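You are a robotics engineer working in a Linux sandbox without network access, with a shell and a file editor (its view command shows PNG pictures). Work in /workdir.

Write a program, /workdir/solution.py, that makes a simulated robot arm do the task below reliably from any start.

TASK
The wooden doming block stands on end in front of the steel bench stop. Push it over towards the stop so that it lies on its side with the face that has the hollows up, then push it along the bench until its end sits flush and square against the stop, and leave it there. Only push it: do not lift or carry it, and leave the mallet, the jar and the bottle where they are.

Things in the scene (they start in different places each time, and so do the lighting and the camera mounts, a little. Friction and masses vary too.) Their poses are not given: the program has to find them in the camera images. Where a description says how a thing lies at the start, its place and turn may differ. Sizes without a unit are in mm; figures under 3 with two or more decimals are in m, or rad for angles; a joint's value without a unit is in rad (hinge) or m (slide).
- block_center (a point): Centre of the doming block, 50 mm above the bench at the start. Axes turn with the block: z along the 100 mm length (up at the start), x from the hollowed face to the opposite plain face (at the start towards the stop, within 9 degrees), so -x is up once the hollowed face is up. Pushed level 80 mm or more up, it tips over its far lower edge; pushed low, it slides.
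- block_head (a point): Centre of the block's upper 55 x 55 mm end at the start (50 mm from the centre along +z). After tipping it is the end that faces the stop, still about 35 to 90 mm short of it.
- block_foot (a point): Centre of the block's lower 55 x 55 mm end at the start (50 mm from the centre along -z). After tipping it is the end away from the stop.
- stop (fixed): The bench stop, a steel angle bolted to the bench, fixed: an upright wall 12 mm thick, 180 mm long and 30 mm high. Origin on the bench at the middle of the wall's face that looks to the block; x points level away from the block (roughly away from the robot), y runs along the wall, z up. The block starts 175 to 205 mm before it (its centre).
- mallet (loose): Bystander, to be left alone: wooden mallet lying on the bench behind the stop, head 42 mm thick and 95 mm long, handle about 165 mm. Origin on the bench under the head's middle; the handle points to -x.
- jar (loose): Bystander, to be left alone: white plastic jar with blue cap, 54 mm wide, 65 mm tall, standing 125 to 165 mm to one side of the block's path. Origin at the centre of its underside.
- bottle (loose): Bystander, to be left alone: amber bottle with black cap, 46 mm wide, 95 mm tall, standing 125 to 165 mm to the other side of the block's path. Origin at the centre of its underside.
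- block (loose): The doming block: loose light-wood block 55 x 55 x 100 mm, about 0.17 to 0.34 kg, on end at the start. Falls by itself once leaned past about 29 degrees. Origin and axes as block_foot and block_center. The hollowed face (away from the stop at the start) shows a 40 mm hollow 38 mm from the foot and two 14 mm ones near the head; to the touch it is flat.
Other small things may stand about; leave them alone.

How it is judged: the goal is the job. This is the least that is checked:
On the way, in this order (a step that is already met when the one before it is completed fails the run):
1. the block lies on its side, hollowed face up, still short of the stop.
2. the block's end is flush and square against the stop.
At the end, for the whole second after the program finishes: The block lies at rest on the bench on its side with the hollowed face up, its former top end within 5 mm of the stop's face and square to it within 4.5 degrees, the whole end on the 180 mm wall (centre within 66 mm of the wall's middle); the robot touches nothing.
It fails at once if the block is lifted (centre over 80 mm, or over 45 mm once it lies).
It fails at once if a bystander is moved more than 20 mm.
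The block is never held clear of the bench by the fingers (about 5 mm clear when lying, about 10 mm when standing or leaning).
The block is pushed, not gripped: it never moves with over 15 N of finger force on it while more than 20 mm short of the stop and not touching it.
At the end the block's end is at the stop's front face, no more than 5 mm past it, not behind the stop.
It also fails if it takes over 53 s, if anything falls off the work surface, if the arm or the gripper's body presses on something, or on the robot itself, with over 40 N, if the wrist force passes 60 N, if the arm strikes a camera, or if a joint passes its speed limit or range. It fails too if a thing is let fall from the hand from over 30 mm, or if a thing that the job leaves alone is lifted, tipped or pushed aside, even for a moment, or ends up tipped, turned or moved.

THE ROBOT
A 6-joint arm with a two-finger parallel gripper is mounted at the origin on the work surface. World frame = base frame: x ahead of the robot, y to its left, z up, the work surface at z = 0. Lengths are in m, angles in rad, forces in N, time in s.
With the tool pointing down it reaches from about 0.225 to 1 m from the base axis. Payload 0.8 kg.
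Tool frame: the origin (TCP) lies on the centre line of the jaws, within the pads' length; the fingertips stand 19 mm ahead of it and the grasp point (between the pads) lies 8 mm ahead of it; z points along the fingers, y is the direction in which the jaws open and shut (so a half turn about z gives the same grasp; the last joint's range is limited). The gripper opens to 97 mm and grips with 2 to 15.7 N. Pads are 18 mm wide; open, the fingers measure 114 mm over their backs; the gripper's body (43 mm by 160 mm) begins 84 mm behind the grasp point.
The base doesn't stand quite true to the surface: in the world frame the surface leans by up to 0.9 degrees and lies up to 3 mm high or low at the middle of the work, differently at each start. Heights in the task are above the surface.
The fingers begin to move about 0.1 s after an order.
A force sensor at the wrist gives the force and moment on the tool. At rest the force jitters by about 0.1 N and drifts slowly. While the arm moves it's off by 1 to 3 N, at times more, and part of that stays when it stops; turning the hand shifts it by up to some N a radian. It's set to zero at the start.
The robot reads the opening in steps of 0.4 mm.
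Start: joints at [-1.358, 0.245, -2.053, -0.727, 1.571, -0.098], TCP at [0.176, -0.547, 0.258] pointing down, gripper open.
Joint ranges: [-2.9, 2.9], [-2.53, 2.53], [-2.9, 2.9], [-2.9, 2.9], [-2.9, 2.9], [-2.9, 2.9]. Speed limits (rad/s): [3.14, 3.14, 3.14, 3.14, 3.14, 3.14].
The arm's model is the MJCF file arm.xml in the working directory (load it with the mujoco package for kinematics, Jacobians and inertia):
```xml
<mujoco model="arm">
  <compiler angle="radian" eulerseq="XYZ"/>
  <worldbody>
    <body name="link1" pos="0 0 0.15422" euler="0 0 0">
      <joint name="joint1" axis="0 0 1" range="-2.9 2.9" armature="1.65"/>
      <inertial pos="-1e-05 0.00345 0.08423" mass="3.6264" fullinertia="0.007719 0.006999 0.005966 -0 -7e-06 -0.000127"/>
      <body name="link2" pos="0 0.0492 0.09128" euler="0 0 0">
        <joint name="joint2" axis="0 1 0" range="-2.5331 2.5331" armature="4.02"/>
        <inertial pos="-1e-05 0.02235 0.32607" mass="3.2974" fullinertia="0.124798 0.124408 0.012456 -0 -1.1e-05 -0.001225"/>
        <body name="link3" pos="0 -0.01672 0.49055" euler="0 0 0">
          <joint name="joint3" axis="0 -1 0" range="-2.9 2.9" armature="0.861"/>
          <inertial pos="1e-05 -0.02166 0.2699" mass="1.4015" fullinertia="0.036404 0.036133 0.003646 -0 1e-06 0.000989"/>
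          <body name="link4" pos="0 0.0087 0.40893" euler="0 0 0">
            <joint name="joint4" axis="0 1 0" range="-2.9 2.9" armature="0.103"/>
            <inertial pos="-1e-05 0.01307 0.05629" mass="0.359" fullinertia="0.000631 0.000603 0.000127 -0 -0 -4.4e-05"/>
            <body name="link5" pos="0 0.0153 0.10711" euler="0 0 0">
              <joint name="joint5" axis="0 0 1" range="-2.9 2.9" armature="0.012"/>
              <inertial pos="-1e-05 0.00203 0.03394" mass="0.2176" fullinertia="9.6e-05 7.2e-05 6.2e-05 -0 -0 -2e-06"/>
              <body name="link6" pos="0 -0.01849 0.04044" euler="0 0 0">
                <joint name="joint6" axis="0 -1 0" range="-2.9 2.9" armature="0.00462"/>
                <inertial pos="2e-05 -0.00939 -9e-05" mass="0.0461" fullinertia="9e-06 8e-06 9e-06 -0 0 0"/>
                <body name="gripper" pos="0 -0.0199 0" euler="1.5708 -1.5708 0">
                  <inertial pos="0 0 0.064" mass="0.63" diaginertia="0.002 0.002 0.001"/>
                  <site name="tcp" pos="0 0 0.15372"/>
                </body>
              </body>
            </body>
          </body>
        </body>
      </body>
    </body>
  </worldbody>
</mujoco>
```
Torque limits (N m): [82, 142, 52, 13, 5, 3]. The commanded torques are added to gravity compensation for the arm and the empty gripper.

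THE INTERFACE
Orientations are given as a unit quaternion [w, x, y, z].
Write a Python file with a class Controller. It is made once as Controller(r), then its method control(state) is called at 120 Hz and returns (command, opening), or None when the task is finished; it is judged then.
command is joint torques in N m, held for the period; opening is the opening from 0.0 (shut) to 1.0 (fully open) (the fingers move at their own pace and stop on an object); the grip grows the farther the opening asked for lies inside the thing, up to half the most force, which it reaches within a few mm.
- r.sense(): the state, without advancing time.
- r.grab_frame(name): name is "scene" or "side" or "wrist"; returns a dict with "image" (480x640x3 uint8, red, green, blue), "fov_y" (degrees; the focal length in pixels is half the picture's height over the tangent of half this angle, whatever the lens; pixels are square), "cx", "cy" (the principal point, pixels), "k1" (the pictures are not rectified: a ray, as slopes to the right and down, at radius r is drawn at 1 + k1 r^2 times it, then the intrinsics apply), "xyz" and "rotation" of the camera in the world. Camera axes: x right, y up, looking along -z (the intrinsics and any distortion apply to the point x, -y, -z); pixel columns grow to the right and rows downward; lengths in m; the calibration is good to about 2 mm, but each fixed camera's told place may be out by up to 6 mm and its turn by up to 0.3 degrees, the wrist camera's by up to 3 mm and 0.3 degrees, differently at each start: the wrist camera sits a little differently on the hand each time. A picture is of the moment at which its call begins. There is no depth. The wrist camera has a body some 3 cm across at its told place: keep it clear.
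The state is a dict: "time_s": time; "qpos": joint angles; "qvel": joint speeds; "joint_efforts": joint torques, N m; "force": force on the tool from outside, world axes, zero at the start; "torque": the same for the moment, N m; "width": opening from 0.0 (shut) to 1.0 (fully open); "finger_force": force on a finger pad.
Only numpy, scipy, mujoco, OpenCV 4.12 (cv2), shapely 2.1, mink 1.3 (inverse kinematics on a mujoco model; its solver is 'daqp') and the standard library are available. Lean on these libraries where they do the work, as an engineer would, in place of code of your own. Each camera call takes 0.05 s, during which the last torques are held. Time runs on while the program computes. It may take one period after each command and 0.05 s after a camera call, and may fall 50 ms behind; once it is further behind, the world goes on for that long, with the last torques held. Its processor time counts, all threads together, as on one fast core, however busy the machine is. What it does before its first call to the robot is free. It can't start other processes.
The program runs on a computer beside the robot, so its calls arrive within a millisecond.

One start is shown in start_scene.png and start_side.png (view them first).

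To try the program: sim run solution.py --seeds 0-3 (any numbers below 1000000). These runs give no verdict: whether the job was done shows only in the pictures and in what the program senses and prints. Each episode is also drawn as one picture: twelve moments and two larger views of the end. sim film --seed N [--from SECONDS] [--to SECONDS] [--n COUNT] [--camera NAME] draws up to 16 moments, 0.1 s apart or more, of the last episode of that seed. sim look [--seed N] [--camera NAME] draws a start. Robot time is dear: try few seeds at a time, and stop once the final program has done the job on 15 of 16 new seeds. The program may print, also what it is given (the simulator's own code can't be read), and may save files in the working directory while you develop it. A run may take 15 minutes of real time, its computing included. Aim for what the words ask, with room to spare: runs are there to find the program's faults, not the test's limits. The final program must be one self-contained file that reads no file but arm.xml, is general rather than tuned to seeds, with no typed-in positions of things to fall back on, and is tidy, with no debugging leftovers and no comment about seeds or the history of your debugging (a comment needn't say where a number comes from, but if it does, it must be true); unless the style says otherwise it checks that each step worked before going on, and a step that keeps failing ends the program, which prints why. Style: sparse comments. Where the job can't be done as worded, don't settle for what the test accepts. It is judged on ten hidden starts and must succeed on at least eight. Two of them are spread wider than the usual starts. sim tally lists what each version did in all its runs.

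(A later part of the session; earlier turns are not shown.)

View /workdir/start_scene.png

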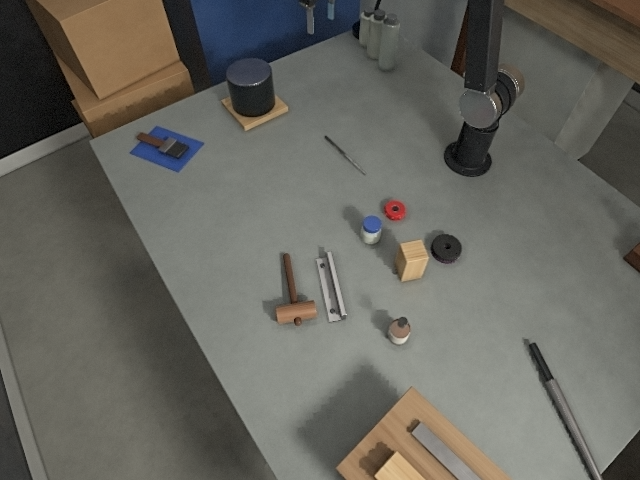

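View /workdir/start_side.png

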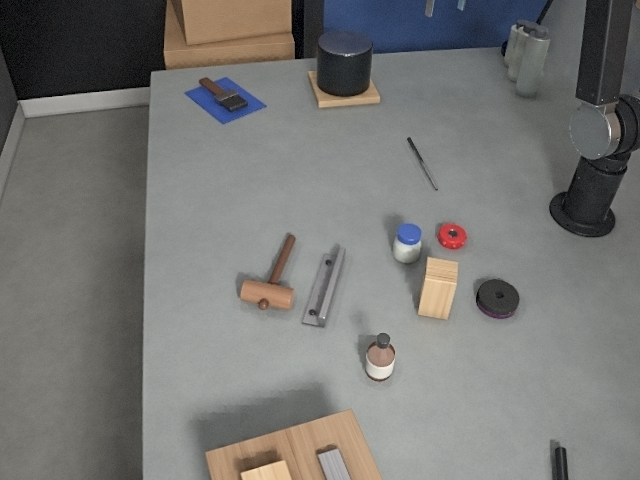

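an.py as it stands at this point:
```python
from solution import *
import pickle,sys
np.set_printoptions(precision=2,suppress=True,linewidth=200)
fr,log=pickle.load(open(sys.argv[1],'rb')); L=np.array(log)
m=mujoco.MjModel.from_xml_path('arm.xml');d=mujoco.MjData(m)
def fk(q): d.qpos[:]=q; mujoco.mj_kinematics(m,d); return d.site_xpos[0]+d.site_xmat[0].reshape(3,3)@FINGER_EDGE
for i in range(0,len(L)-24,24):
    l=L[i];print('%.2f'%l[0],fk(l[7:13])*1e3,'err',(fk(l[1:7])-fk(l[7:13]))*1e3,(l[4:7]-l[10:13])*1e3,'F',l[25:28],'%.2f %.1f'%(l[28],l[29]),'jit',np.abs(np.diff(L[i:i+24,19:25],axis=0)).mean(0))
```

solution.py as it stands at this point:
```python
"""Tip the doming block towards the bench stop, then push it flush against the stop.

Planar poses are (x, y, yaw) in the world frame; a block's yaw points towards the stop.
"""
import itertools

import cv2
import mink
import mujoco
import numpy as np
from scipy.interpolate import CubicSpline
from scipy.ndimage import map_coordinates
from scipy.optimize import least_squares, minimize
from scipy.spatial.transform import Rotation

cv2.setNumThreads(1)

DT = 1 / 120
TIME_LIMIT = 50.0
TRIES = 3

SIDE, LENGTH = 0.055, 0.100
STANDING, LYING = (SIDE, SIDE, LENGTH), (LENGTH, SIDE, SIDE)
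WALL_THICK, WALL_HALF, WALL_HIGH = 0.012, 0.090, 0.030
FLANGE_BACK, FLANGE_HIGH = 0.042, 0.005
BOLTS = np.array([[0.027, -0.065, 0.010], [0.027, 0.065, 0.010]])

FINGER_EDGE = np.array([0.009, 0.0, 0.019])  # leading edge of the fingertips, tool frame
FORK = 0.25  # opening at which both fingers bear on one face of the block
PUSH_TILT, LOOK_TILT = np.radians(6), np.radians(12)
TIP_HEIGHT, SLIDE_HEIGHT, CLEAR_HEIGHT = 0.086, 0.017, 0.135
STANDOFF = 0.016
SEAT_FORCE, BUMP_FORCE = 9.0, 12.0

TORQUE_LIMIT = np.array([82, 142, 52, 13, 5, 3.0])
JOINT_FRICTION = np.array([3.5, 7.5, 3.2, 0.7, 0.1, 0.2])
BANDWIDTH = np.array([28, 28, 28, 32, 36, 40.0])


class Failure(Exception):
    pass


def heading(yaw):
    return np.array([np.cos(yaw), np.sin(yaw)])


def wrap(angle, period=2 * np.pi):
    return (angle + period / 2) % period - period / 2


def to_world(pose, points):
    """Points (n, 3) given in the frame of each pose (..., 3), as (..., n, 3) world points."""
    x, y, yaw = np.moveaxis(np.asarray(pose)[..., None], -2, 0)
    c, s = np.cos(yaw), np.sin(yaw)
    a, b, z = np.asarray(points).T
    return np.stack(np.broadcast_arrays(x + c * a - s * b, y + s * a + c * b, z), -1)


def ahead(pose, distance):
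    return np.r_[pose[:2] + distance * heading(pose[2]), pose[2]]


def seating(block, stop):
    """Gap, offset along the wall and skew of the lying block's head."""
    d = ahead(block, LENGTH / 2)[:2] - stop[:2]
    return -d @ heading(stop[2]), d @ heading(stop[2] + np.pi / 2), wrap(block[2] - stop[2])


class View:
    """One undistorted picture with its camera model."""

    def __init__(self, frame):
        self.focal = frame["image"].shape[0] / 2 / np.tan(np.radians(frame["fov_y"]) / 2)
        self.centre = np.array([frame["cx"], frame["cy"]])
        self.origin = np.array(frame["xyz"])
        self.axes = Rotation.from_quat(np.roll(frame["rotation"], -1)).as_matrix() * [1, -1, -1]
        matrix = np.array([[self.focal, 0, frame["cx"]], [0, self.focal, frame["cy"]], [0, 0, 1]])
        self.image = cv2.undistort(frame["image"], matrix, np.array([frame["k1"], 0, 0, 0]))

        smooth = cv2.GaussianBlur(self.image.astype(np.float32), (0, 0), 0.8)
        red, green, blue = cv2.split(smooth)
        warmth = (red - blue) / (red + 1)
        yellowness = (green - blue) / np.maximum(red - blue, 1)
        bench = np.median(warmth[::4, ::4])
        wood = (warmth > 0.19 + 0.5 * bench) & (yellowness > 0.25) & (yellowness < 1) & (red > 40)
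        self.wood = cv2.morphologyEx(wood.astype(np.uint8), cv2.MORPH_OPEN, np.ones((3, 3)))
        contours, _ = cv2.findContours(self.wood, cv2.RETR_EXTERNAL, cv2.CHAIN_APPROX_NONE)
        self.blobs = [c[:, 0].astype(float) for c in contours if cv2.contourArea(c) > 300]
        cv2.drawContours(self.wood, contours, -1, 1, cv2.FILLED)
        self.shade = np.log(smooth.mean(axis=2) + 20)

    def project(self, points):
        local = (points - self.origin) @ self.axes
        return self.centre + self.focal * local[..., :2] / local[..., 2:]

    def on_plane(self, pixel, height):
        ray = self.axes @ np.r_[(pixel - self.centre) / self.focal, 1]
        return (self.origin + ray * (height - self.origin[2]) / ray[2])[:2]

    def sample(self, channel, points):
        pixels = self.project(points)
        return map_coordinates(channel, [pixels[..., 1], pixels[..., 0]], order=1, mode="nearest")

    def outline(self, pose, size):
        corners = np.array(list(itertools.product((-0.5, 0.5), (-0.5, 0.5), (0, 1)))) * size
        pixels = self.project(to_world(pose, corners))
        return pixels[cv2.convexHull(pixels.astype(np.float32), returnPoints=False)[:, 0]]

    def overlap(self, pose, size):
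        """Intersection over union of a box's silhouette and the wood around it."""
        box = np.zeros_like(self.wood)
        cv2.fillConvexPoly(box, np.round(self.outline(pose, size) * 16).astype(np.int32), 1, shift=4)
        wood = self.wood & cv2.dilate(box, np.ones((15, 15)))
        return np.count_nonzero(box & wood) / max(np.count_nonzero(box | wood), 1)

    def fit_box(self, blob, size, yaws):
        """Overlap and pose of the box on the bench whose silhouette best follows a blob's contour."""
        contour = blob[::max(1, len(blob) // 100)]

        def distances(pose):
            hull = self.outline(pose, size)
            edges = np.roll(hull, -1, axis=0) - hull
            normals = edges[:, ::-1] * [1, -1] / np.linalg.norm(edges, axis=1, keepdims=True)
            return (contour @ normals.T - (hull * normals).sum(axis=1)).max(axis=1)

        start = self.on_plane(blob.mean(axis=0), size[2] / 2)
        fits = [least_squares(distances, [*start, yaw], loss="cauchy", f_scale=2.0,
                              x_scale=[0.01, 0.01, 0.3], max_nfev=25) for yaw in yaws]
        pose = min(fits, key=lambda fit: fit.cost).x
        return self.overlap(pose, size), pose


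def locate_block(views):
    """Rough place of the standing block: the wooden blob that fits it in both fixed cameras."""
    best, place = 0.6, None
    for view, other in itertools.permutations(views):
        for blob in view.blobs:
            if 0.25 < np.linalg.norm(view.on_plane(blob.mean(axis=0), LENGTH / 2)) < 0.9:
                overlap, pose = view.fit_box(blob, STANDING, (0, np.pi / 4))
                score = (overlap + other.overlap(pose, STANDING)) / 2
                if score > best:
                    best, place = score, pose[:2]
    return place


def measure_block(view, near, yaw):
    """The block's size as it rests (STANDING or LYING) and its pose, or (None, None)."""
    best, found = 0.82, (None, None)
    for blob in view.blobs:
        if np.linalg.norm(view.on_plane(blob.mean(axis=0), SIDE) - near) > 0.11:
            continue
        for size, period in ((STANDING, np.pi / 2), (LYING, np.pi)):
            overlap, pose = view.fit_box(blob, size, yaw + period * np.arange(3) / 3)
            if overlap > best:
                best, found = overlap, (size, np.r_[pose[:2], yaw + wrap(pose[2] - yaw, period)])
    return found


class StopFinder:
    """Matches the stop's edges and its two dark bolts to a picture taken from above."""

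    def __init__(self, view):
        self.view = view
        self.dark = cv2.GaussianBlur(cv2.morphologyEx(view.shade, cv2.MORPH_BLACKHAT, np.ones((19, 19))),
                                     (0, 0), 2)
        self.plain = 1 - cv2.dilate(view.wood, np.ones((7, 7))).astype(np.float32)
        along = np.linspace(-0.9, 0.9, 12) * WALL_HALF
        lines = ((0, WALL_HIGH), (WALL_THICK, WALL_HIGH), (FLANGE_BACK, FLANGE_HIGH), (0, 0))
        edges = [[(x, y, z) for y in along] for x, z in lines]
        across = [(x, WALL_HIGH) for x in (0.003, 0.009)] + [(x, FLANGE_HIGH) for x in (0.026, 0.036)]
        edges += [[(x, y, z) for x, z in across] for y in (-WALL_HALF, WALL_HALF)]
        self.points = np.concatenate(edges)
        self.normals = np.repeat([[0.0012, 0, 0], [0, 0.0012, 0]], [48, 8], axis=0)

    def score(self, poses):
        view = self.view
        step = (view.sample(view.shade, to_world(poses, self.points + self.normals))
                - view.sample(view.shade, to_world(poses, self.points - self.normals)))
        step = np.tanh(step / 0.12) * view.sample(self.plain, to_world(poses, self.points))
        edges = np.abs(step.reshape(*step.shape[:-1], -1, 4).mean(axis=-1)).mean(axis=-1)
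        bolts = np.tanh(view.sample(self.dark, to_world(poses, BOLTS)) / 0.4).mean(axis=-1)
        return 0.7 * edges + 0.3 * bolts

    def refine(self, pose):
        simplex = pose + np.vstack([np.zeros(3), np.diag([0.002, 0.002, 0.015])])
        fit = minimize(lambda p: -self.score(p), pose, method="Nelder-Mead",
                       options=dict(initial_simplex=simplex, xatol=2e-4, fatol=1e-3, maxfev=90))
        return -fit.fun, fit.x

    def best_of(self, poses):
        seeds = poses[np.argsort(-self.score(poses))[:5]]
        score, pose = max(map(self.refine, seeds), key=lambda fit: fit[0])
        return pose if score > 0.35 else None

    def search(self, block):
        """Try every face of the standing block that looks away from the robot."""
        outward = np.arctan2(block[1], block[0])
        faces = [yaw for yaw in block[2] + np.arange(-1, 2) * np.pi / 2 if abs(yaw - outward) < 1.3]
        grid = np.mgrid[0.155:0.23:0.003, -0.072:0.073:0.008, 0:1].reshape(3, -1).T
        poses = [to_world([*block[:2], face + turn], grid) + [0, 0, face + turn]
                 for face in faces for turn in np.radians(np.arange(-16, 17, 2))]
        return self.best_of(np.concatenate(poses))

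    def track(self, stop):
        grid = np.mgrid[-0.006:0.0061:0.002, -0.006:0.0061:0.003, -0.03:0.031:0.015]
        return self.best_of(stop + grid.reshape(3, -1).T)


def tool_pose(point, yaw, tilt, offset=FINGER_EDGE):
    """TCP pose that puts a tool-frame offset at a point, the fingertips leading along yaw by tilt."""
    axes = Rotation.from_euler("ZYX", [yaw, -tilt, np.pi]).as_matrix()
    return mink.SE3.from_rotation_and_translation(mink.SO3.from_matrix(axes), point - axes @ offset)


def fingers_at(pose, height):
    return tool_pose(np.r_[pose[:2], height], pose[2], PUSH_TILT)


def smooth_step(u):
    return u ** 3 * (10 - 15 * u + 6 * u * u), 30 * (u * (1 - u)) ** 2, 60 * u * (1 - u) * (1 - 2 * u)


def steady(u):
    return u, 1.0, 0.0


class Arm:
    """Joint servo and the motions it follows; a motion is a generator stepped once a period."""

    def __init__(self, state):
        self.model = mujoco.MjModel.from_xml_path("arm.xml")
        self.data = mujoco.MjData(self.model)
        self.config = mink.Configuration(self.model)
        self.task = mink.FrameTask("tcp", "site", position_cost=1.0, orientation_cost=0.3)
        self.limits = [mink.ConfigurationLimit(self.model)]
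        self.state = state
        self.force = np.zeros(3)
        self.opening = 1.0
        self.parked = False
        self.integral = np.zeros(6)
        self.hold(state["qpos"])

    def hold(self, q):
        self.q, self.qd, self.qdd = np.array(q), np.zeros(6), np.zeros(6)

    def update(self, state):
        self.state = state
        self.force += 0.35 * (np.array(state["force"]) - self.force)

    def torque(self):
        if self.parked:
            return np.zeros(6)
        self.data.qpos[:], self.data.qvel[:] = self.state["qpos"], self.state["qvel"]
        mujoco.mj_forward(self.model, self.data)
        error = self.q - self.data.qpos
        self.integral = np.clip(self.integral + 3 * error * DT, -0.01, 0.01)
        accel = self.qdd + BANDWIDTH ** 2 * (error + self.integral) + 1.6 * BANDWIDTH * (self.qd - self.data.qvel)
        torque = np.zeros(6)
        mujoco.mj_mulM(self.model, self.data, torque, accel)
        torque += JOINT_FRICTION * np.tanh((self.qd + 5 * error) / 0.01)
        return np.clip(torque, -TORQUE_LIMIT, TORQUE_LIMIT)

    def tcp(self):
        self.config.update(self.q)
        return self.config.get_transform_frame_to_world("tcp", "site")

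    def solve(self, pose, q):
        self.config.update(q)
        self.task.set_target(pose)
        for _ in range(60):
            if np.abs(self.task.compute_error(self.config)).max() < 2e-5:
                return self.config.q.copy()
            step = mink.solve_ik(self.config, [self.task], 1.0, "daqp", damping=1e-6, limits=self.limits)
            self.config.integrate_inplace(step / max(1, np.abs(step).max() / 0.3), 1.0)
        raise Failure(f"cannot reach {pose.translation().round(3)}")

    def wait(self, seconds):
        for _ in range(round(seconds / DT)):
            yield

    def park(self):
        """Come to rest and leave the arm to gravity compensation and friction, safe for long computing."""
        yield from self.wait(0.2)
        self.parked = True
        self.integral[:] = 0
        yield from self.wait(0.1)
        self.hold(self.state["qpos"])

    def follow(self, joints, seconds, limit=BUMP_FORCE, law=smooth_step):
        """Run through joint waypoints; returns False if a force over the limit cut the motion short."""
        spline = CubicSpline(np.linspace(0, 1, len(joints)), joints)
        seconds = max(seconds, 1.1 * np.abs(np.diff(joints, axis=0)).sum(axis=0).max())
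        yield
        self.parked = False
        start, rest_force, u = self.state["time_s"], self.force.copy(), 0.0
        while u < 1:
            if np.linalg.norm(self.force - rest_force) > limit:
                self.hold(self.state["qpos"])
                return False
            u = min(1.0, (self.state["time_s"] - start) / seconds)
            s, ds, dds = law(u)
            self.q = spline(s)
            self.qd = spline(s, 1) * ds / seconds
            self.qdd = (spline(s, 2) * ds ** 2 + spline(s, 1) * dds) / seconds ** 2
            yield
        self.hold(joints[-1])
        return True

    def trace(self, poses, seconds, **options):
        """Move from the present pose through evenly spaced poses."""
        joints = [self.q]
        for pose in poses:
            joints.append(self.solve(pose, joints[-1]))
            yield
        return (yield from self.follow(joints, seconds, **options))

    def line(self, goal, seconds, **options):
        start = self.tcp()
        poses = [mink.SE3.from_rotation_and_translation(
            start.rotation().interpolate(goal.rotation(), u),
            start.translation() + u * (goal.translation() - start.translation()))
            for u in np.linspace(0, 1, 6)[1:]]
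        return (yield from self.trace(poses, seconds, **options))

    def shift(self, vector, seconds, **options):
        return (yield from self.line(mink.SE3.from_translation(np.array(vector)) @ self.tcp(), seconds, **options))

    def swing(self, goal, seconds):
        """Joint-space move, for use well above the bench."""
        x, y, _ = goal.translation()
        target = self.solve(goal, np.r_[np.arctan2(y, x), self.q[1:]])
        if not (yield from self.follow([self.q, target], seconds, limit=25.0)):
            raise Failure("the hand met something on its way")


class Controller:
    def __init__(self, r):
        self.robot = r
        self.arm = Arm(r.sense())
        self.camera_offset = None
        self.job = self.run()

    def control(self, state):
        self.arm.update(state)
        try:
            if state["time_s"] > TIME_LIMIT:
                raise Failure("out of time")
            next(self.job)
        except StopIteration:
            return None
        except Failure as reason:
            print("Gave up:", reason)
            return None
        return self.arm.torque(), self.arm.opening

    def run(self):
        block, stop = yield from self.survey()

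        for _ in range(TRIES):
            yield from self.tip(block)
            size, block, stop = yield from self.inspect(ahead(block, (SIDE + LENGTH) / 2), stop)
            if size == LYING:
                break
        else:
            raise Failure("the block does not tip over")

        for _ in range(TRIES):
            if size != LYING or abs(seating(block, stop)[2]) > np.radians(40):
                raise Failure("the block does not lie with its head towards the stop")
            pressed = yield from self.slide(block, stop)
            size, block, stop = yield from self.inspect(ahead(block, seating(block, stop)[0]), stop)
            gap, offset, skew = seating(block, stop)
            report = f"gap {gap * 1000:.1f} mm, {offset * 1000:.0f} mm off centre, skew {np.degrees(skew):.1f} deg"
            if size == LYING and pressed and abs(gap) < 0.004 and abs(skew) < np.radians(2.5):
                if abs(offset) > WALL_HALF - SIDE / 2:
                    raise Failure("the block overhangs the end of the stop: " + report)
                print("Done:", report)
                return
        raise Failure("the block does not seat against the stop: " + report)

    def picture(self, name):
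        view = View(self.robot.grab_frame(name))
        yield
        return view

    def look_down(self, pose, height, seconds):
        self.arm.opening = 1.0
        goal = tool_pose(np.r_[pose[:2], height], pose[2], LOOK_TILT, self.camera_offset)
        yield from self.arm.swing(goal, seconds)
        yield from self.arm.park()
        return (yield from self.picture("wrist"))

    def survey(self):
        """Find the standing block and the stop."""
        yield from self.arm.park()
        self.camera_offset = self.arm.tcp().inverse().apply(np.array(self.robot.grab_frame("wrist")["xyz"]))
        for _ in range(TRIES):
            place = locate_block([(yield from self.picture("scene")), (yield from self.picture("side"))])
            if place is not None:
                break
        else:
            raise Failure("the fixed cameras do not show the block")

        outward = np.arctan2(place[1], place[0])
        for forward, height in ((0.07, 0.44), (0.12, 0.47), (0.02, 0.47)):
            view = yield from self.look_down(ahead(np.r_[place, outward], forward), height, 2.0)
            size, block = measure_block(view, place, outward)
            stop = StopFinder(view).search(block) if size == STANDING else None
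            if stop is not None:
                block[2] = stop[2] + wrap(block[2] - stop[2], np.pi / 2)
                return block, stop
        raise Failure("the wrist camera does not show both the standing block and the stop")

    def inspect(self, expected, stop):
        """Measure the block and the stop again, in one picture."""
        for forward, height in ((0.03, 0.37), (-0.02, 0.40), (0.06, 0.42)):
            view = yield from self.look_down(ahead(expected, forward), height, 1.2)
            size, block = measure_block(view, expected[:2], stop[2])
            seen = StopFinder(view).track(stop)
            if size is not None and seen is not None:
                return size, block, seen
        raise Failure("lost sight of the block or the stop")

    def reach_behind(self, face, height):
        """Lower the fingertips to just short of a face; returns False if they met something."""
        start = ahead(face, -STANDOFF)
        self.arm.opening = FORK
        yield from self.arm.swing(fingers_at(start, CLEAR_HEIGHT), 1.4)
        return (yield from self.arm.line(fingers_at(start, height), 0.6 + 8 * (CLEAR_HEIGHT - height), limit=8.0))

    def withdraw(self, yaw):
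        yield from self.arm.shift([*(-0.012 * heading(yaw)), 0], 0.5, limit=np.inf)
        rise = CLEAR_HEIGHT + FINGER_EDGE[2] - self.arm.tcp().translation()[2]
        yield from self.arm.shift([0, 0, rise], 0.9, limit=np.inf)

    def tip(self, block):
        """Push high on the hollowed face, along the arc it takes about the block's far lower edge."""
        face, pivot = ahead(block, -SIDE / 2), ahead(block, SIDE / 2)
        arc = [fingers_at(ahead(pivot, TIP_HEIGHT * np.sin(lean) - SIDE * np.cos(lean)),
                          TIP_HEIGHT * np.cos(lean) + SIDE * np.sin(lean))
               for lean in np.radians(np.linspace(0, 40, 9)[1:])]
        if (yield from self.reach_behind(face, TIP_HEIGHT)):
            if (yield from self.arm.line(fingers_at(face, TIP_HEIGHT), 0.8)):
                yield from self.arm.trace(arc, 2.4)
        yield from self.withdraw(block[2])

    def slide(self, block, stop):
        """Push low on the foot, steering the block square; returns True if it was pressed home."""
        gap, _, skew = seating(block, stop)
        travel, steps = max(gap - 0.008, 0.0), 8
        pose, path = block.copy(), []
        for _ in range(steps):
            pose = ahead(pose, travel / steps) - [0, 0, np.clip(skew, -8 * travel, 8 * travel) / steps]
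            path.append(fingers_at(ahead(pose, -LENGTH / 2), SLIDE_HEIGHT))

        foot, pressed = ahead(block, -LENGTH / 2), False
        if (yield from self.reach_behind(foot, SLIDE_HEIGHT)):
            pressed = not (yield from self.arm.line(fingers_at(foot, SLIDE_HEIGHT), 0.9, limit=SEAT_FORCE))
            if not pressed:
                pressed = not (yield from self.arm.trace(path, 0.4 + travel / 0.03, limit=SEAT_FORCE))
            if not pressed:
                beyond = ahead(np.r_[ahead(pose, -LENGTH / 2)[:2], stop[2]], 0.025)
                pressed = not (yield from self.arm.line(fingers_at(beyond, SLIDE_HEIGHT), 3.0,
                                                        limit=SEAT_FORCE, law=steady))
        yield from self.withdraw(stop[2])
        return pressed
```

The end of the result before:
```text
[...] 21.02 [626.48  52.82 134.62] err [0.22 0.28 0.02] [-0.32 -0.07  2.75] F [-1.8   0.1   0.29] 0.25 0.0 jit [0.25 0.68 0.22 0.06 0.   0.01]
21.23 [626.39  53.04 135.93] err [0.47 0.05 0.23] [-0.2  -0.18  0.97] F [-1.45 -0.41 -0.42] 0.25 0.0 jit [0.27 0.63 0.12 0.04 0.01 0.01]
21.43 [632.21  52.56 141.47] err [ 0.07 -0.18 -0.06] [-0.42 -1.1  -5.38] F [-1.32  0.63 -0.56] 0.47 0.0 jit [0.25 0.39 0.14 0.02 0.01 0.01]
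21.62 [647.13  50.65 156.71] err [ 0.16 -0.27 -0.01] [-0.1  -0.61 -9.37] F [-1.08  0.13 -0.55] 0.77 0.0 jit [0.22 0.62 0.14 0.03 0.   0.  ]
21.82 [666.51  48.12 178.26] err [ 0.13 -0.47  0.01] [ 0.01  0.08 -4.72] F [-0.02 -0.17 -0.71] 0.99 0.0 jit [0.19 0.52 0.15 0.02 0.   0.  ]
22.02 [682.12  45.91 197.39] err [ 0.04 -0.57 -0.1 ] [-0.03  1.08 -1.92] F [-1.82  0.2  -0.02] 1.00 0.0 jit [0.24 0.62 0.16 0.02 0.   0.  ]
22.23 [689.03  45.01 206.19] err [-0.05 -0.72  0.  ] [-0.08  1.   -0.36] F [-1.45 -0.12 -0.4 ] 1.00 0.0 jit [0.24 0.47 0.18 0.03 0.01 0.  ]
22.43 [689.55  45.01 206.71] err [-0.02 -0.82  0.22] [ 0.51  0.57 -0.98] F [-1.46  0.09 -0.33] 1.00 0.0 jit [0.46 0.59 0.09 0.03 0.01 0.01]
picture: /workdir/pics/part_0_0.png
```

```bash
cd /workdir; sim film --seed 0 --from 7.0 --to 8.8 --n 12 --camera side
```

```text
picture: /workdir/pics/part_1_0.png
```

View /workdir/pics/part_1_0.png

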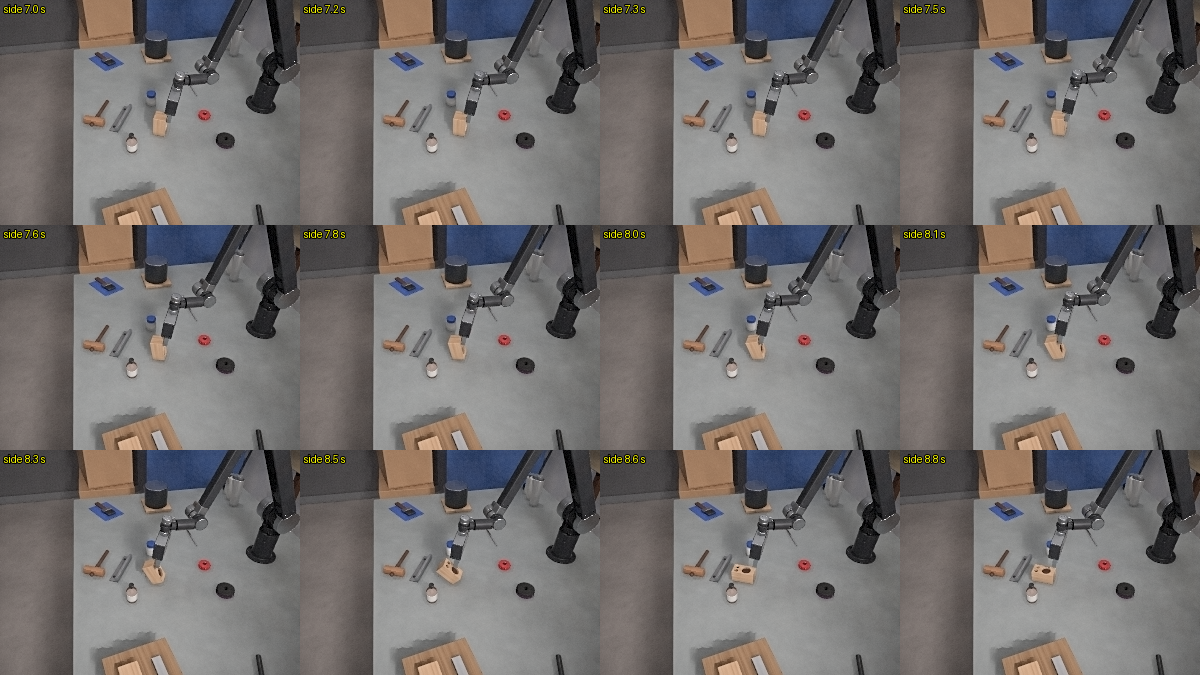

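```bash
cd /workdir; python - <<'E'
s=open('solution.py').read()
def R(a,b):
    global s
    assert s.count(a)==1,a
    s=s.replace(a,b)
R('''        def distances(pose):
            hull = self.outline(pose, size)
''','''        def distances(guess):
            hull, blur = self.outline(guess[:3], size), guess[3]
''')
R('''            return (contour @ normals.T - (hull * normals).sum(axis=1)).max(axis=1)
''','''            outside = (contour @ normals.T - (hull * normals).sum(axis=1)).max(axis=1)
            return np.r_[outside - 2 * np.tanh(blur), blur]
''')
R('''[*start, yaw], loss''','''[*start, yaw, 0], loss''')
R("x_scale=[0.01, 0.01, 0.3]","x_scale=[0.01, 0.01, 0.3, 1]")
R("fit.cost).x\n","fit.cost).x[:3]\n")
R('''class StopFinder:''','''def hollows_up(view, block):
    """Whether the lying block's top shows the large dark hollow."""
    turns = np.linspace(0, 2 * np.pi, 12, endpoint=False)
    hollow = [(HOLLOW_X + 0.01 * np.cos(a), 0.01 * np.sin(a), SIDE) for a in turns]
    rim = list(itertools.product((-0.042, -0.037, 0.013, 0.018), (-0.018, 0, 0.018), [SIDE]))
    inside, around = (np.median(view.sample(view.shade, to_world(block, p))) for p in (hollow, rim))
    return inside < around - 0.2


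class StopFinder:''')
R("WALL_THICK, WALL_HALF","HOLLOW_X = 0.038 - LENGTH / 2\nWALL_THICK, WALL_HALF") if False else None
R("WALL_THICK, WALL_HALF, WALL_HIGH =","HOLLOW_X = 0.038 - LENGTH / 2\nWALL_THICK, WALL_HALF, WALL_HIGH =")
R("0.086, 0.017, 0.135","0.086, 0.016, 0.135")
R("STANDOFF = 0.016\n","STANDOFF = 0.016\nCLIMB = 0.04  # slope of the sliding push, so that finger friction does not pin the block down\n")
R("0.7, 0.1, 0.2]","0.7, 0.2, 0.2]")
a=s.index("    def run(self):"); b=s.index("    def picture(")
s=s[:a]+'''    def run(self):
        block, stop = yield from self.survey()
        block, stop = yield from self.lay_down(block, stop)
        yield from self.seat(block, stop)

    def lay_down(self, block, stop):
        for _ in range(TRIES):
            if seating(ahead(block, (SIDE + LENGTH) / 2), stop)[0] < 0.01:
                raise Failure("the block stands too near the stop to be tipped")
            yield from self.tip(block)
            view, size, block = yield from self.inspect(ahead(block, (SIDE + LENGTH) / 2), stop[2])
            if size == LYING:
                seen = StopFinder(view).track(stop)
                return block, stop if seen is None else seen
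        raise Failure("the block does not tip over")

    def seat(self, block, stop):
        for _ in range(TRIES):
            pressed = yield from self.slide(block, stop)
            _, size, block = yield from self.inspect(ahead(block, seating(block, stop)[0]), stop[2])
            if size != LYING:
                raise Failure("the block no longer lies on its side")
            gap, offset, skew = seating(block, stop)
            report = f"gap {gap * 1000:.1f} mm, {offset * 1000:.0f} mm off centre, skew {np.degrees(skew):.1f} deg"
            if pressed and abs(gap) < 0.004 and abs(skew) < np.radians(2.5):
                if abs(offset) > WALL_HALF - SIDE / 2:
                    raise Failure("the block overhangs the end of the stop: " + report)
                print("Done:", report)
                return
        raise Failure("the block does not seat against the stop: " + report)

'''+s[b:]
a=s.index("    def inspect("); b=s.index("    def reach_behind(")
s=s[:a]+'''    def inspect(self, expected, yaw):
        """Measure the block again: it must stand, or lie hollows up with its head along yaw."""
        for forward, height in ((0.03, 0.37), (-0.02, 0.40), (0.06, 0.42)):
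            view = yield from self.look_down(ahead(np.r_[expected[:2], yaw], forward), height, 1.2)
            size, block = measure_block(view, expected[:2], yaw)
            if size == STANDING or (size == LYING and abs(block[2] - yaw) < 0.7 and hollows_up(view, block)):
                return view, size, block
        raise Failure("the block is seen neither standing nor lying hollows up towards the stop")

'''+s[b:]
R('''        self.camera_offset = self.arm.tcp().inverse().apply(np.array(self.robot.grab_frame("wrist")["xyz"]))
''','''        camera = self.arm.tcp().inverse().apply(np.array(self.robot.grab_frame("wrist")["xyz"]))
        self.eye = camera * [1, 0, 1]  # aiming this point puts things between the open fingers
''')
s=s.replace("self.camera_offset","self.eye")
a=s.index("    def slide(")
s=s[:a]+'''    def slide(self, block, stop):
        """Push low on the foot, steering the block square; returns True if it was pressed home."""
        gap, _, skew = seating(block, stop)
        travel, overrun, steps = max(gap - 0.008, 0.0), 0.025, 8
        turn = np.clip(skew, -8 * travel, 8 * travel)
        pose, path = block, []
        for distance in np.linspace(0, travel, steps + 1)[1:]:
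            pose = ahead(pose, travel / steps) - [0, 0, turn / steps]
            path.append(fingers_at(ahead(pose, -LENGTH / 2), SLIDE_HEIGHT + CLIMB * distance))
        beyond = ahead(np.r_[ahead(pose, -LENGTH / 2)[:2], stop[2]], overrun)
        home = fingers_at(beyond, SLIDE_HEIGHT + CLIMB * (travel + overrun))

        foot, pressed = ahead(block, -LENGTH / 2), False
        if (yield from self.reach_behind(foot, SLIDE_HEIGHT)):
            pressed = not ((yield from self.arm.line(fingers_at(foot, SLIDE_HEIGHT), 0.9, limit=SEAT_FORCE))
                           and (yield from self.arm.trace(path, 0.4 + travel / 0.03, limit=SEAT_FORCE))
                           and (yield from self.arm.line(home, 3.0, limit=SEAT_FORCE, law=steady)))
        yield from self.withdraw(stop[2])
        return pressed
'''
open('solution.py','w').write(s)
E
cat solution.py tail.py > dev.py; sim run dev.py --seeds 12-17
```

```text
seed 12: ran (24.35 s, 0.74 s of it while the program computed)
  peaks (forces smoothed over 0.04 s; joint_speed as a share of its limit): {'wrist_N': 9.38, 'joint_speed': 0.51}
  printed:
    locate_block [0.5073 0.2524] 0.18s
    measure_block (((0.055, 0.055, 0.1), array([0.5028, 0.252 , 1.082 ])), np.float64(0.976)) 0.06s
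    best_of (array([ 0.6919,  0.1985, -0.3506]), 0.777) 0.31s
    measure_block (((0.1, 0.055, 0.055), array([ 0.5734,  0.2169, -0.47  ])), np.float64(0.956)) 0.06s
    best_of (array([ 0.6944,  0.1977, -0.3548]), 0.792) 0.05s
    slide from [ 70.4297 -29.8206  -6.605 ]
    pressed True
    measure_block (((0.1, 0.055, 0.055), array([ 0.6356,  0.1891, -0.3581])), np.float64(0.934)) 0.05s
    Done: gap 2.2 mm, -29 mm off centre, skew -0.2 deg
    data/r_1799224391736.pkl
seed 13: ran (24.79 s, 0.69 s of it while the program computed)
  peaks (forces smoothed over 0.04 s; joint_speed as a share of its limit): {'wrist_N': 10.19, 'joint_speed': 0.49}
  printed:
    locate_block [0.4991 0.2127] 0.18s
    measure_block (((0.055, 0.055, 0.1), array([0.5028, 0.2145, 1.1171])), np.float64(0.934)) 0.05s
    best_of (array([ 0.6941,  0.1414, -0.2636]), 0.738) 0.28s
    measure_block (((0.1, 0.055, 0.055), array([ 0.5736,  0.1833, -0.4139])), np.float64(0.943)) 0.05s
    best_of (array([ 0.6926,  0.141 , -0.2616]), 0.769) 0.04s
    slide from [76.5214  2.4283 -8.7281]
    pressed True
    measure_block (((0.1, 0.055, 0.055), array([ 0.6459,  0.1566, -0.2628])), np.float64(0.941)) 0.05s
    Done: gap -0.8 mm, 3 mm off centre, skew -0.1 deg
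    data/r_1799224392744.pkl
seed 14: ran (24.37 s, 0.72 s of it while the program computed)
  peaks (forces smoothed over 0.04 s; joint_speed as a share of its limit): {'wrist_N': 8.93, 'joint_speed': 0.34}
  printed:
    locate_block [ 0.4921 -0.0568] 0.18s
    measure_block (((0.055, 0.055, 0.1), array([ 0.4878, -0.0618,  0.4498])), np.float64(0.93)) 0.04s
    best_of (array([0.6622, 0.0082, 0.4008]), 0.797) 0.33s
    measure_block (((0.1, 0.055, 0.055), array([ 0.5598, -0.0289,  0.4572])), np.float64(0.945)) 0.05s
    best_of (array([0.6622, 0.0071, 0.3997]), 0.734) 0.05s
    slide from [58.3991  9.5685  3.2946]
    pressed True
    measure_block (((0.1, 0.055, 0.055), array([ 0.6123, -0.0051,  0.3992])), np.float64(0.939)) 0.04s
    Done: gap 0.7 mm, 8 mm off centre, skew -0.0 deg
    data/r_1799224392101.pkl
seed 15: ran (24.52 s, 0.77 s of it while the program computed)
  peaks (forces smoothed over 0.04 s; joint_speed as a share of its limit): {'wrist_N': 8.74, 'joint_speed': 0.48}
  printed:
    locate_block [0.4665 0.1772] 0.19s
    measure_block (((0.055, 0.055, 0.1), array([0.4657, 0.1728, 1.0115])), np.float64(0.958)) 0.05s
    best_of (array([ 0.6397,  0.1012, -0.5015]), 0.816) 0.31s
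    measure_block (((0.1, 0.055, 0.055), array([ 0.5371,  0.1323, -0.5491])), np.float64(0.964)) 0.05s
    best_of (array([ 0.643 ,  0.1014, -0.5041]), 0.782) 0.05s
    slide from [ 57.7535 -26.2659  -2.582 ]
    pressed True
    measure_block (((0.1, 0.055, 0.055), array([ 0.5878,  0.1027, -0.5084])), np.float64(0.96)) 0.06s
    Done: gap -1.1 mm, -26 mm off centre, skew -0.2 deg
    data/r_1799224392484.pkl
seed 16: ran (24.3 s, 0.56 s of it while the program computed)
  peaks (forces smoothed over 0.04 s; joint_speed as a share of its limit): {'wrist_N': 12.45, 'joint_speed': 0.31}
  printed:
    locate_block [ 0.4615 -0.0885] 0.17s
    measure_block (((0.055, 0.055, 0.1), array([ 0.4575, -0.0943, -0.0757])), np.float64(0.958)) 0.05s
    best_of (array([ 0.6469, -0.1016, -0.1651]), 0.738) 0.18s
    measure_block (((0.1, 0.055, 0.055), array([ 0.5367, -0.0999, -0.0655])), np.float64(0.931)) 0.05s
    best_of (array([ 0.6468, -0.1017, -0.1658]), 0.716) 0.04s
    slide from [ 59.079  -11.4047   5.7522]
    pressed True
    measure_block (((0.1, 0.055, 0.055), array([ 0.5947, -0.107 , -0.1635])), np.float64(0.925)) 0.05s
    Done: gap 0.5 mm, -14 mm off centre, skew 0.1 deg
    data/r_1799224407443.pkl
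seed 17: ran (24.08 s, 0.54 s of it while the program computed)
  peaks (forces smoothed over 0.04 s; joint_speed as a share of its limit): {'wrist_N': 10.07, 'joint_speed': 0.39}
  printed:
    locate_block [0.4718 0.0373] 0.17s
    measure_block (((0.055, 0.055, 0.1), array([ 0.4744,  0.0422, -0.1179])), np.float64(0.934)) 0.04s
    best_of (array([ 0.6738,  0.0198, -0.1476]), 0.791) 0.16s
    measure_block (((0.1, 0.055, 0.055), array([ 0.5537,  0.0329, -0.1154])), np.float64(0.94)) 0.05s
    best_of (array([ 0.6742,  0.0197, -0.1562]), 0.807) 0.04s
    slide from [71.1692 -3.6013  2.3369]
    pressed True
    measure_block (((0.1, 0.055, 0.055), array([ 0.6229,  0.0229, -0.1567])), np.float64(0.948)) 0.05s
    Done: gap 1.2 mm, -5 mm off centre, skew -0.0 deg
    data/r_1799224407640.pkl
seed 12 drawn, picture: /workdir/pics/film_8_12.png
seed 13 drawn, picture: /workdir/pics/film_8_13.png
seed 14 drawn, picture: /workdir/pics/film_8_14.png
seed 15 drawn, picture: /workdir/pics/film_8_15.png
seed 16 drawn, picture: /workdir/pics/film_8_16.png
seed 17 drawn, picture: /workdir/pics/film_8_17.png
6 run
```

```bash
cd /workdir; cat > chk.py <<'E'
from solution import *
import pickle,sys
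np.set_printoptions(precision=2,suppress=True,linewidth=200)
rows=[]
for fn in sys.argv[1:]:
    fr,log=pickle.load(open(fn,'rb')); L=np.array(log); V=[View(f) for f in fr]
    sc=[]
    for v,o in itertools.permutations(V[1:3]):
        for b in v.blobs:
            if .25<np.linalg.norm(v.on_plane(b.mean(0),.05))<.9:
                ov,p=v.fit_box(b,STANDING,(0,np.pi/4)); sc.append((ov+o.overlap(p,STANDING))/2)
    p=locate_block(V[1:3]); s,b=measure_block(V[3],p,0); F=StopFinder(V[3]); st=F.search(b)
    rng=np.random.default_rng(0); P=st+rng.uniform(-1,1,(30000,3))*[.1,.1,.6]
    far=P[(np.abs((P-st)[:,:2]@heading(st[2]))>.02)|(np.abs(P[:,2]-st[2])>.1)]
    alt=F.refine(far[np.argmax(F.score(far))])
    ims=[]; hs=[]
    for v in V[3],V[4],V[-1]:
        s,b=measure_block(v,(b[:2] if v is V[3] else ahead(b,.06)[:2]),st[2])
        im=cv2.resize(v.image[:,:,::-1],None,fx=2,fy=2,interpolation=cv2.INTER_CUBIC)
        if v is not V[-1]:
            cv2.polylines(im,[((v.outline(b,s)*2+.5)*16).astype(np.int32)],True,(0,255,0),1,cv2.LINE_AA,4)
            w=v.project(to_world(st,[[0,-.09,.03],[0,.09,.03],[.012,.09,.03],[.012,-.09,.03]]))
            cv2.polylines(im,[((w*2+.5)*16).astype(np.int32)],True,(0,0,255),1,cv2.LINE_AA,4)
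        if s==LYING:
            hs.append(float(np.median(v.sample(v.shade,to_world(b,[[-.012,.005,.055],[-.005,0,.055],[-.02,0,.055]])))-np.median(v.sample(v.shade,to_world(b,[[-.04,0,.055],[.015,0,.055],[.015,.018,.055]])))))
        ims.append(im[170:750,400:820])
    rows.append(cv2.resize(np.hstack(ims),None,fx=.7,fy=.7,interpolation=cv2.INTER_AREA))
    f=L[:,25:28]; k=(L[:,0]>16.3)&(L[:,0]<18.5)
    print(fn[-10:],'coarse',np.sort(sc)[::-1][:4],'stop %.2f alt %.2f'%(F.score(st),alt[0]),'hollow',np.array(hs),'slideF %.1f fingerF %.1f'%(np.linalg.norm(f[k]-f[k][0],axis=1).max(),L[:,29].max()))
if len(rows)%2: rows.append(rows[0]*0)
cv2.imwrite('o.png',np.vstack([np.hstack(rows[i:i+2]) for i in range(0,len(rows),2)]))
E
python chk.py $(ls data/r_* | tail -6)
```

View /workdir/o.png

```text
391736.pkl coarse [0.94 0.94 0.62 0.56] stop 0.78 alt 0.58 hollow [-0.6 -0.6] slideF 7.5 fingerF 4.1
392101.pkl coarse [0.91 0.89 0.54 0.45] stop 0.80 alt 0.51 hollow [-0.54 -0.54] slideF 6.0 fingerF 4.2
392484.pkl coarse [0.92 0.92 0.61 0.48] stop 0.82 alt 0.54 hollow [-0.56 -0.56] slideF 4.9 fingerF 4.1
392744.pkl coarse [0.93 0.93 0.56 0.48] stop 0.74 alt 0.48 hollow [-0.49 -0.48] slideF 3.4 fingerF 4.4
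407443.pkl coarse [0.83 0.81 0.54 0.43] stop 0.74 alt 0.48 hollow [-0.52 -0.51] slideF 3.3 fingerF 5.2
407640.pkl coarse [0.88 0.87 0.56 0.49] stop 0.79 alt 0.46 hollow [-0.52 -0.52] slideF 2.5 fingerF 4.3
```

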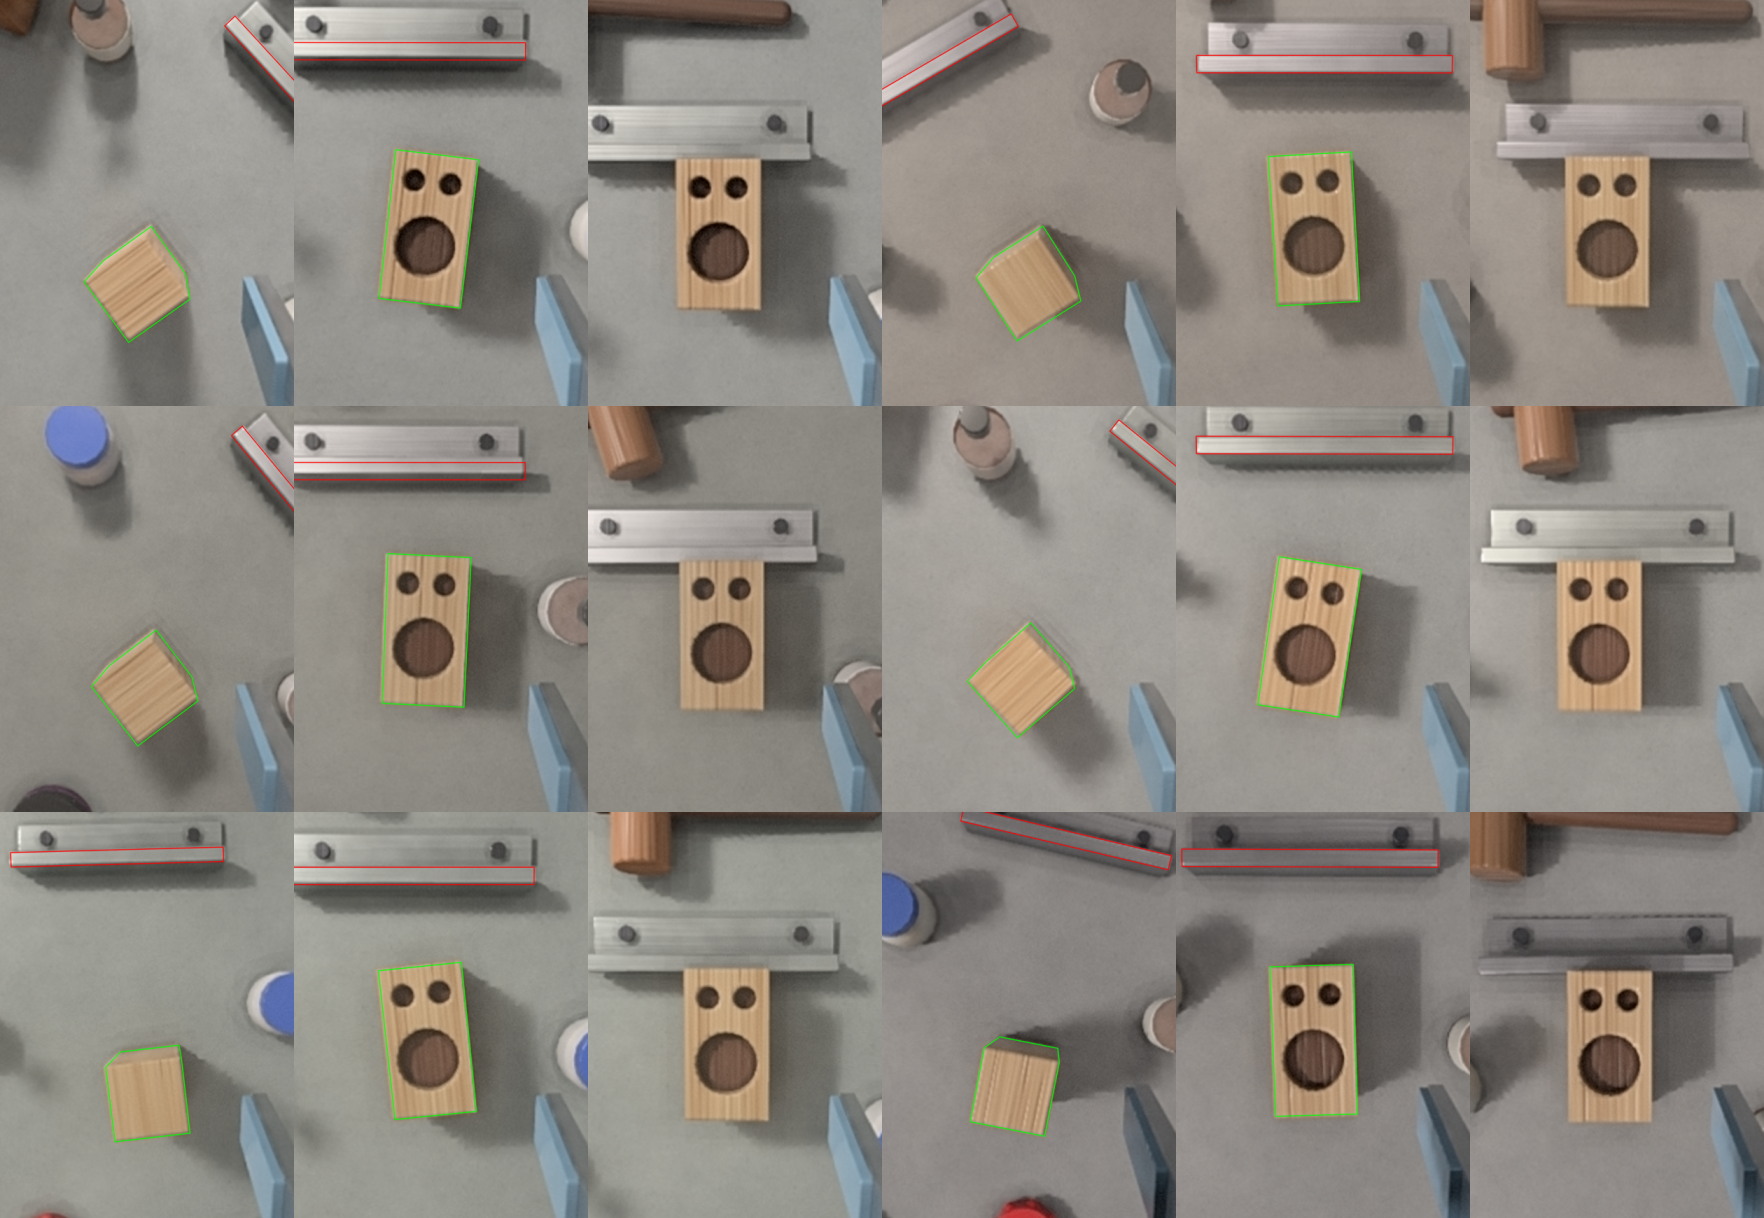

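```bash
cd /workdir; python an.py data/r_1799224391736.pkl | sed -n '72,102p' | cut -c1-130
cat > stress.py <<'E'
from solution import *
import pickle,glob
np.set_printoptions(precision=1,suppress=True,linewidth=200)
def go(fr,g):
    V=[View(dict(f,image=np.clip(f['image']*np.array(g),0,255).astype(np.uint8))) for f in fr]
    p=locate_block(V[1:3])
    if p is None: return 'coarse'
    s,b=measure_block(V[3],p,0)
    if s!=STANDING: return 'stand'
    F=StopFinder(V[3]); st=F.search(b)
    if st is None: return 'stop'
    s,l=measure_block(V[4],b[:2]+.077*heading(st[2]),st[2])
    if s!=LYING or not hollows_up(V[4],l): return 'lying'
    return np.r_[b,st,l],F.score(st)
D=[pickle.load(open(f,'rb'))[0] for f in sorted(glob.glob('data/r_*'))]
ref=[go(fr,[1,1,1])[0] for fr in D]
for g in ([.5]*3,[1.35]*3,[1.1,1,.88],[.9,1,1.12],[1,1.07,1],[1,.93,1],[1.18,1,.8],[.85,1,1.2]):
    o=[]
    for fr,r in zip(D,ref):
        x=go(fr,g)
        if isinstance(x,str): o.append(x); continue
        e=(x[0]-r).reshape(3,3); o.append('%.1fmm/%.1fd/%.2f'%(np.abs(e[:,:2]).max()*1e3,np.degrees(np.abs(wrap(e[:,2],np.pi/2)).max()),x[1]))
    print(g,*o)
E
python stress.py
```

```text
15.14 [514.21 246.52  24.84] err [0.39 0.26 0.17] [ 0.64  0.18 -0.66] F [-0.98  0.4   0.03] 0.25 0.0 jit [0.18 0.58 0.15 0.02 0.  
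15.34 [514.17 246.49  16.58] err [0.43 0.29 0.23] [ 0.86  0.17 -0.65] F [-0.34 -0.19 -0.23] 0.25 0.0 jit [0.22 0.62 0.09 0.04 0.  
15.54 [514.06 246.45  15.77] err [0.54 0.33 0.23] [ 0.4   0.17 -0.65] F [-0.07  0.03  0.21] 0.25 0.0 jit [0.41 0.48 0.11 0.04 0.  
15.74 [515.77 247.15  16.54] err [-0.19 -0.87 -0.54] [ 1.52  0.28 -2.15] F [-0.42 -0.09  0.1 ] 0.25 0.0 jit [0.36 0.68 0.17 0.04 0
15.94 [520.07 245.05  16.3 ] err [-0.05 -1.03 -0.3 ] [ 1.22  0.75 -4.6 ] F [-0.29 -0.53  0.29] 0.25 0.0 jit [0.34 0.52 0.18 0.03 0
16.14 [525.68 241.62  16.14] err [-0.01 -0.48 -0.14] [ 0.59  0.39 -1.16] F [-0.33 -0.46  0.35] 0.25 0.0 jit [0.33 0.58 0.17 0.03 0
16.34 [528.74 239.81  16.34] err [-0.08 -0.18 -0.34] [ 0.66  0.7  -1.2 ] F [0.17 0.06 0.63] 0.25 0.0 jit [0.24 0.54 0.14 0.02 0.  
16.54 [528.75 239.75  16.34] err [ 0.11 -0.23 -0.33] [ 0.91  0.72 -1.49] F [ 0.02 -0.11  0.44] 0.25 0.0 jit [0.27 0.37 0.14 0.01 0
16.74 [528.86 239.54  16.31] err [ 0.24 -0.17 -0.3 ] [ 1.09 -0.12 -2.46] F [-0.25  0.09  0.3 ] 0.25 0.2 jit [0.24 0.53 0.18 0.03 0
16.94 [529.56 239.63  15.81] err [ 1.02 -1.19  0.27] [-0.19 -6.21 -1.41] F [-5.43  1.64  4.81] 0.25 2.7 jit [0.33 0.54 0.17 0.04 0
17.14 [533.27 237.68  15.88] err [ 0.64 -1.34  0.36] [-0.9  -7.05 -1.08] F [-4.75  1.26  2.7 ] 0.25 2.2 jit [0.33 0.4  0.09 0.02 0
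17.34 [538.74 234.    16.02] err [ 0.45 -0.91  0.47] [-1.19 -5.39  1.37] F [-3.45  1.85  1.33] 0.25 1.6 jit [0.23 0.46 0.18 0.03 0
17.54 [545.78 229.25  16.22] err [ 0.34 -0.31  0.58] [-1.48 -3.14  0.92] F [-1.61  0.54 -0.73] 0.25 0.8 jit [0.24 0.35 0.11 0.02 0
17.74 [553.88 224.28  16.73] err [0.21 0.06 0.45] [-1.05 -0.83 -0.37] F [-2.21 -0.25 -1.74] 0.25 0.7 jit [0.26 0.62 0.13 0.03 0.01
17.94 [562.3  219.37  17.34] err [0.   0.41 0.2 ] [-0.49  1.56 -0.24] F [-1.7   0.15 -0.02] 0.25 0.6 jit [0.29 0.5  0.17 0.03 0.01
18.14 [569.95 215.34  17.77] err [-0.02  0.38  0.12] [-0.28  1.45 -0.22] F [-1.44 -0.47 -1.33] 0.25 0.7 jit [0.35 0.45 0.15 0.02 0
18.34 [576.22 212.23  18.17] err [-0.04  0.27 -0.  ] [-0.22  1.21  0.2 ] F [-1.64  0.48 -0.43] 0.25 0.8 jit [0.23 0.43 0.12 0.03 0
18.54 [580.69 210.    18.52] err [-0.15  0.31 -0.16] [-0.06  1.58  0.69] F [-1.93  0.15 -0.94] 0.25 0.7 jit [0.36 0.34 0.16 0.02 0
18.74 [582.93 208.99  18.76] err [-0.07  0.19 -0.29] [0.44 1.5  0.39] F [-1.34  0.11 -0.65] 0.25 0.7 jit [0.32 0.43 0.12 0.02 0.01
18.94 [583.3  208.82  18.79] err [ 0.22  0.03 -0.29] [ 1.15  1.69 -1.25] F [-1.39  0.24 -0.13] 0.25 0.7 jit [0.38 0.66 0.28 0.04 0
19.14 [583.77 208.89  18.63] err [ 0.23 -0.22 -0.11] [ 0.18 -0.31 -1.85] F [-5.27  0.99  4.29] 0.25 2.5 jit [0.24 0.38 0.14 0.02 0
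19.34 [585.68 208.22  18.72] err [-0.12 -0.13 -0.14] [-0.01 -0.31 -1.13] F [-2.47  1.42  1.72] 0.25 1.5 jit [0.23 0.49 0.14 0.02 0
19.54 [587.2  207.62  18.74] err [-0.08 -0.11 -0.09] [ 0.01 -0.23 -0.92] F [-3.42  1.2   1.52] 0.25 1.6 jit [0.32 0.53 0.16 0.03 0
19.74 [588.76 206.97  18.78] err [-0.07 -0.04 -0.06] [-0.06 -0.04 -0.84] F [-2.67  0.84  0.81] 0.25 1.4 jit [0.49 0.66 0.37 0.05 0
19.94 [589.22 206.88  18.63] err [ 0.01 -0.04  0.02] [-0.03 -0.31 -0.01] F [-7.58  0.09  5.5 ] 0.25 3.5 jit [0.52 0.94 0.36 0.05 0
20.14 [587.16 207.13  18.03] err [-1.19  0.9   0.62] [-0.45 -0.09  3.46] F [ 0.06 -0.13  1.06] 0.25 0.0 jit [0.32 0.58 0.16 0.03 0
20.34 [579.45 210.43  18.11] err [-0.67  0.27  0.54] [ 0.04 -0.77 11.13] F [-0.32 -0.05  0.57] 0.25 0.0 jit [0.19 0.71 0.15 0.06 0
20.54 [578.43 210.69  18.12] err [-0.46  0.3   0.59] [-0.19 -0.84  4.  ] F [-0.11 -0.02 -0.25] 0.25 0.0 jit [0.25 0.81 0.21 0.05 0
20.74 [578.53 210.73  32.1 ] err [-0.56  0.27 -0.12] [ 2.38 -0.84  3.01] F [-0.24 -1.07  0.1 ] 0.25 0.0 jit [0.2  0.5  0.39 0.03 0
20.94 [577.94 210.79  73.05] err [0.03 0.2  0.23] [ 2.27 -0.83  2.52] F [-0.5   1.11  0.6 ] 0.25 0.0 jit [0.17 0.7  0.13 0.03 0.  
21.14 [577.91 210.79 117.35] err [0.06 0.2  0.12] [ 0.94 -0.83  2.29] F [-1.87  0.7   0.69] 0.25 0.0 jit [0.22 0.49 0.12 0.03 0.  
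[0.5, 0.5, 0.5] 0.1mm/0.4d/0.88 0.2mm/0.2d/0.74 0.1mm/0.0d/0.76 0.2mm/0.1d/0.78 0.1mm/0.1d/0.69 0.1mm/0.2d/0.69 0.4mm/0.2d/0.75
[1.35, 1.35, 1.35] 0.6mm/0.7d/0.92 0.9mm/0.3d/0.78 0.2mm/0.5d/0.77 0.2mm/0.1d/0.83 0.4mm/0.2d/0.75 0.1mm/0.0d/0.74 0.1mm/0.4d/0.80
[1.1, 1, 0.88] 0.6mm/0.1d/0.91 0.8mm/0.3d/0.78 2.3mm/0.7d/0.80 0.7mm/0.6d/0.82 lying lying 0.6mm/0.1d/0.79
[0.9, 1, 1.12] 0.6mm/0.3d/0.91 1.1mm/0.3d/0.78 stand 0.6mm/0.3d/0.82 0.3mm/0.1d/0.74 0.8mm/0.1d/0.74 0.7mm/0.1d/0.79
[1, 1.07, 1] 0.0mm/0.0d/0.91 0.0mm/0.0d/0.78 0.0mm/0.0d/0.80 0.0mm/0.0d/0.82 0.0mm/0.0d/0.74 0.0mm/0.0d/0.74 0.0mm/0.0d/0.79
[1, 0.93, 1] 0.9mm/0.4d/0.91 1.4mm/0.2d/0.78 0.7mm/0.1d/0.80 0.1mm/0.2d/0.82 0.3mm/0.1d/0.74 0.0mm/0.0d/0.74 0.6mm/0.1d/0.79
[1.18, 1, 0.8] stand stand coarse stand stand stand stand
[0.85, 1, 1.2] coarse stand coarse coarse coarse coarse coarse
```

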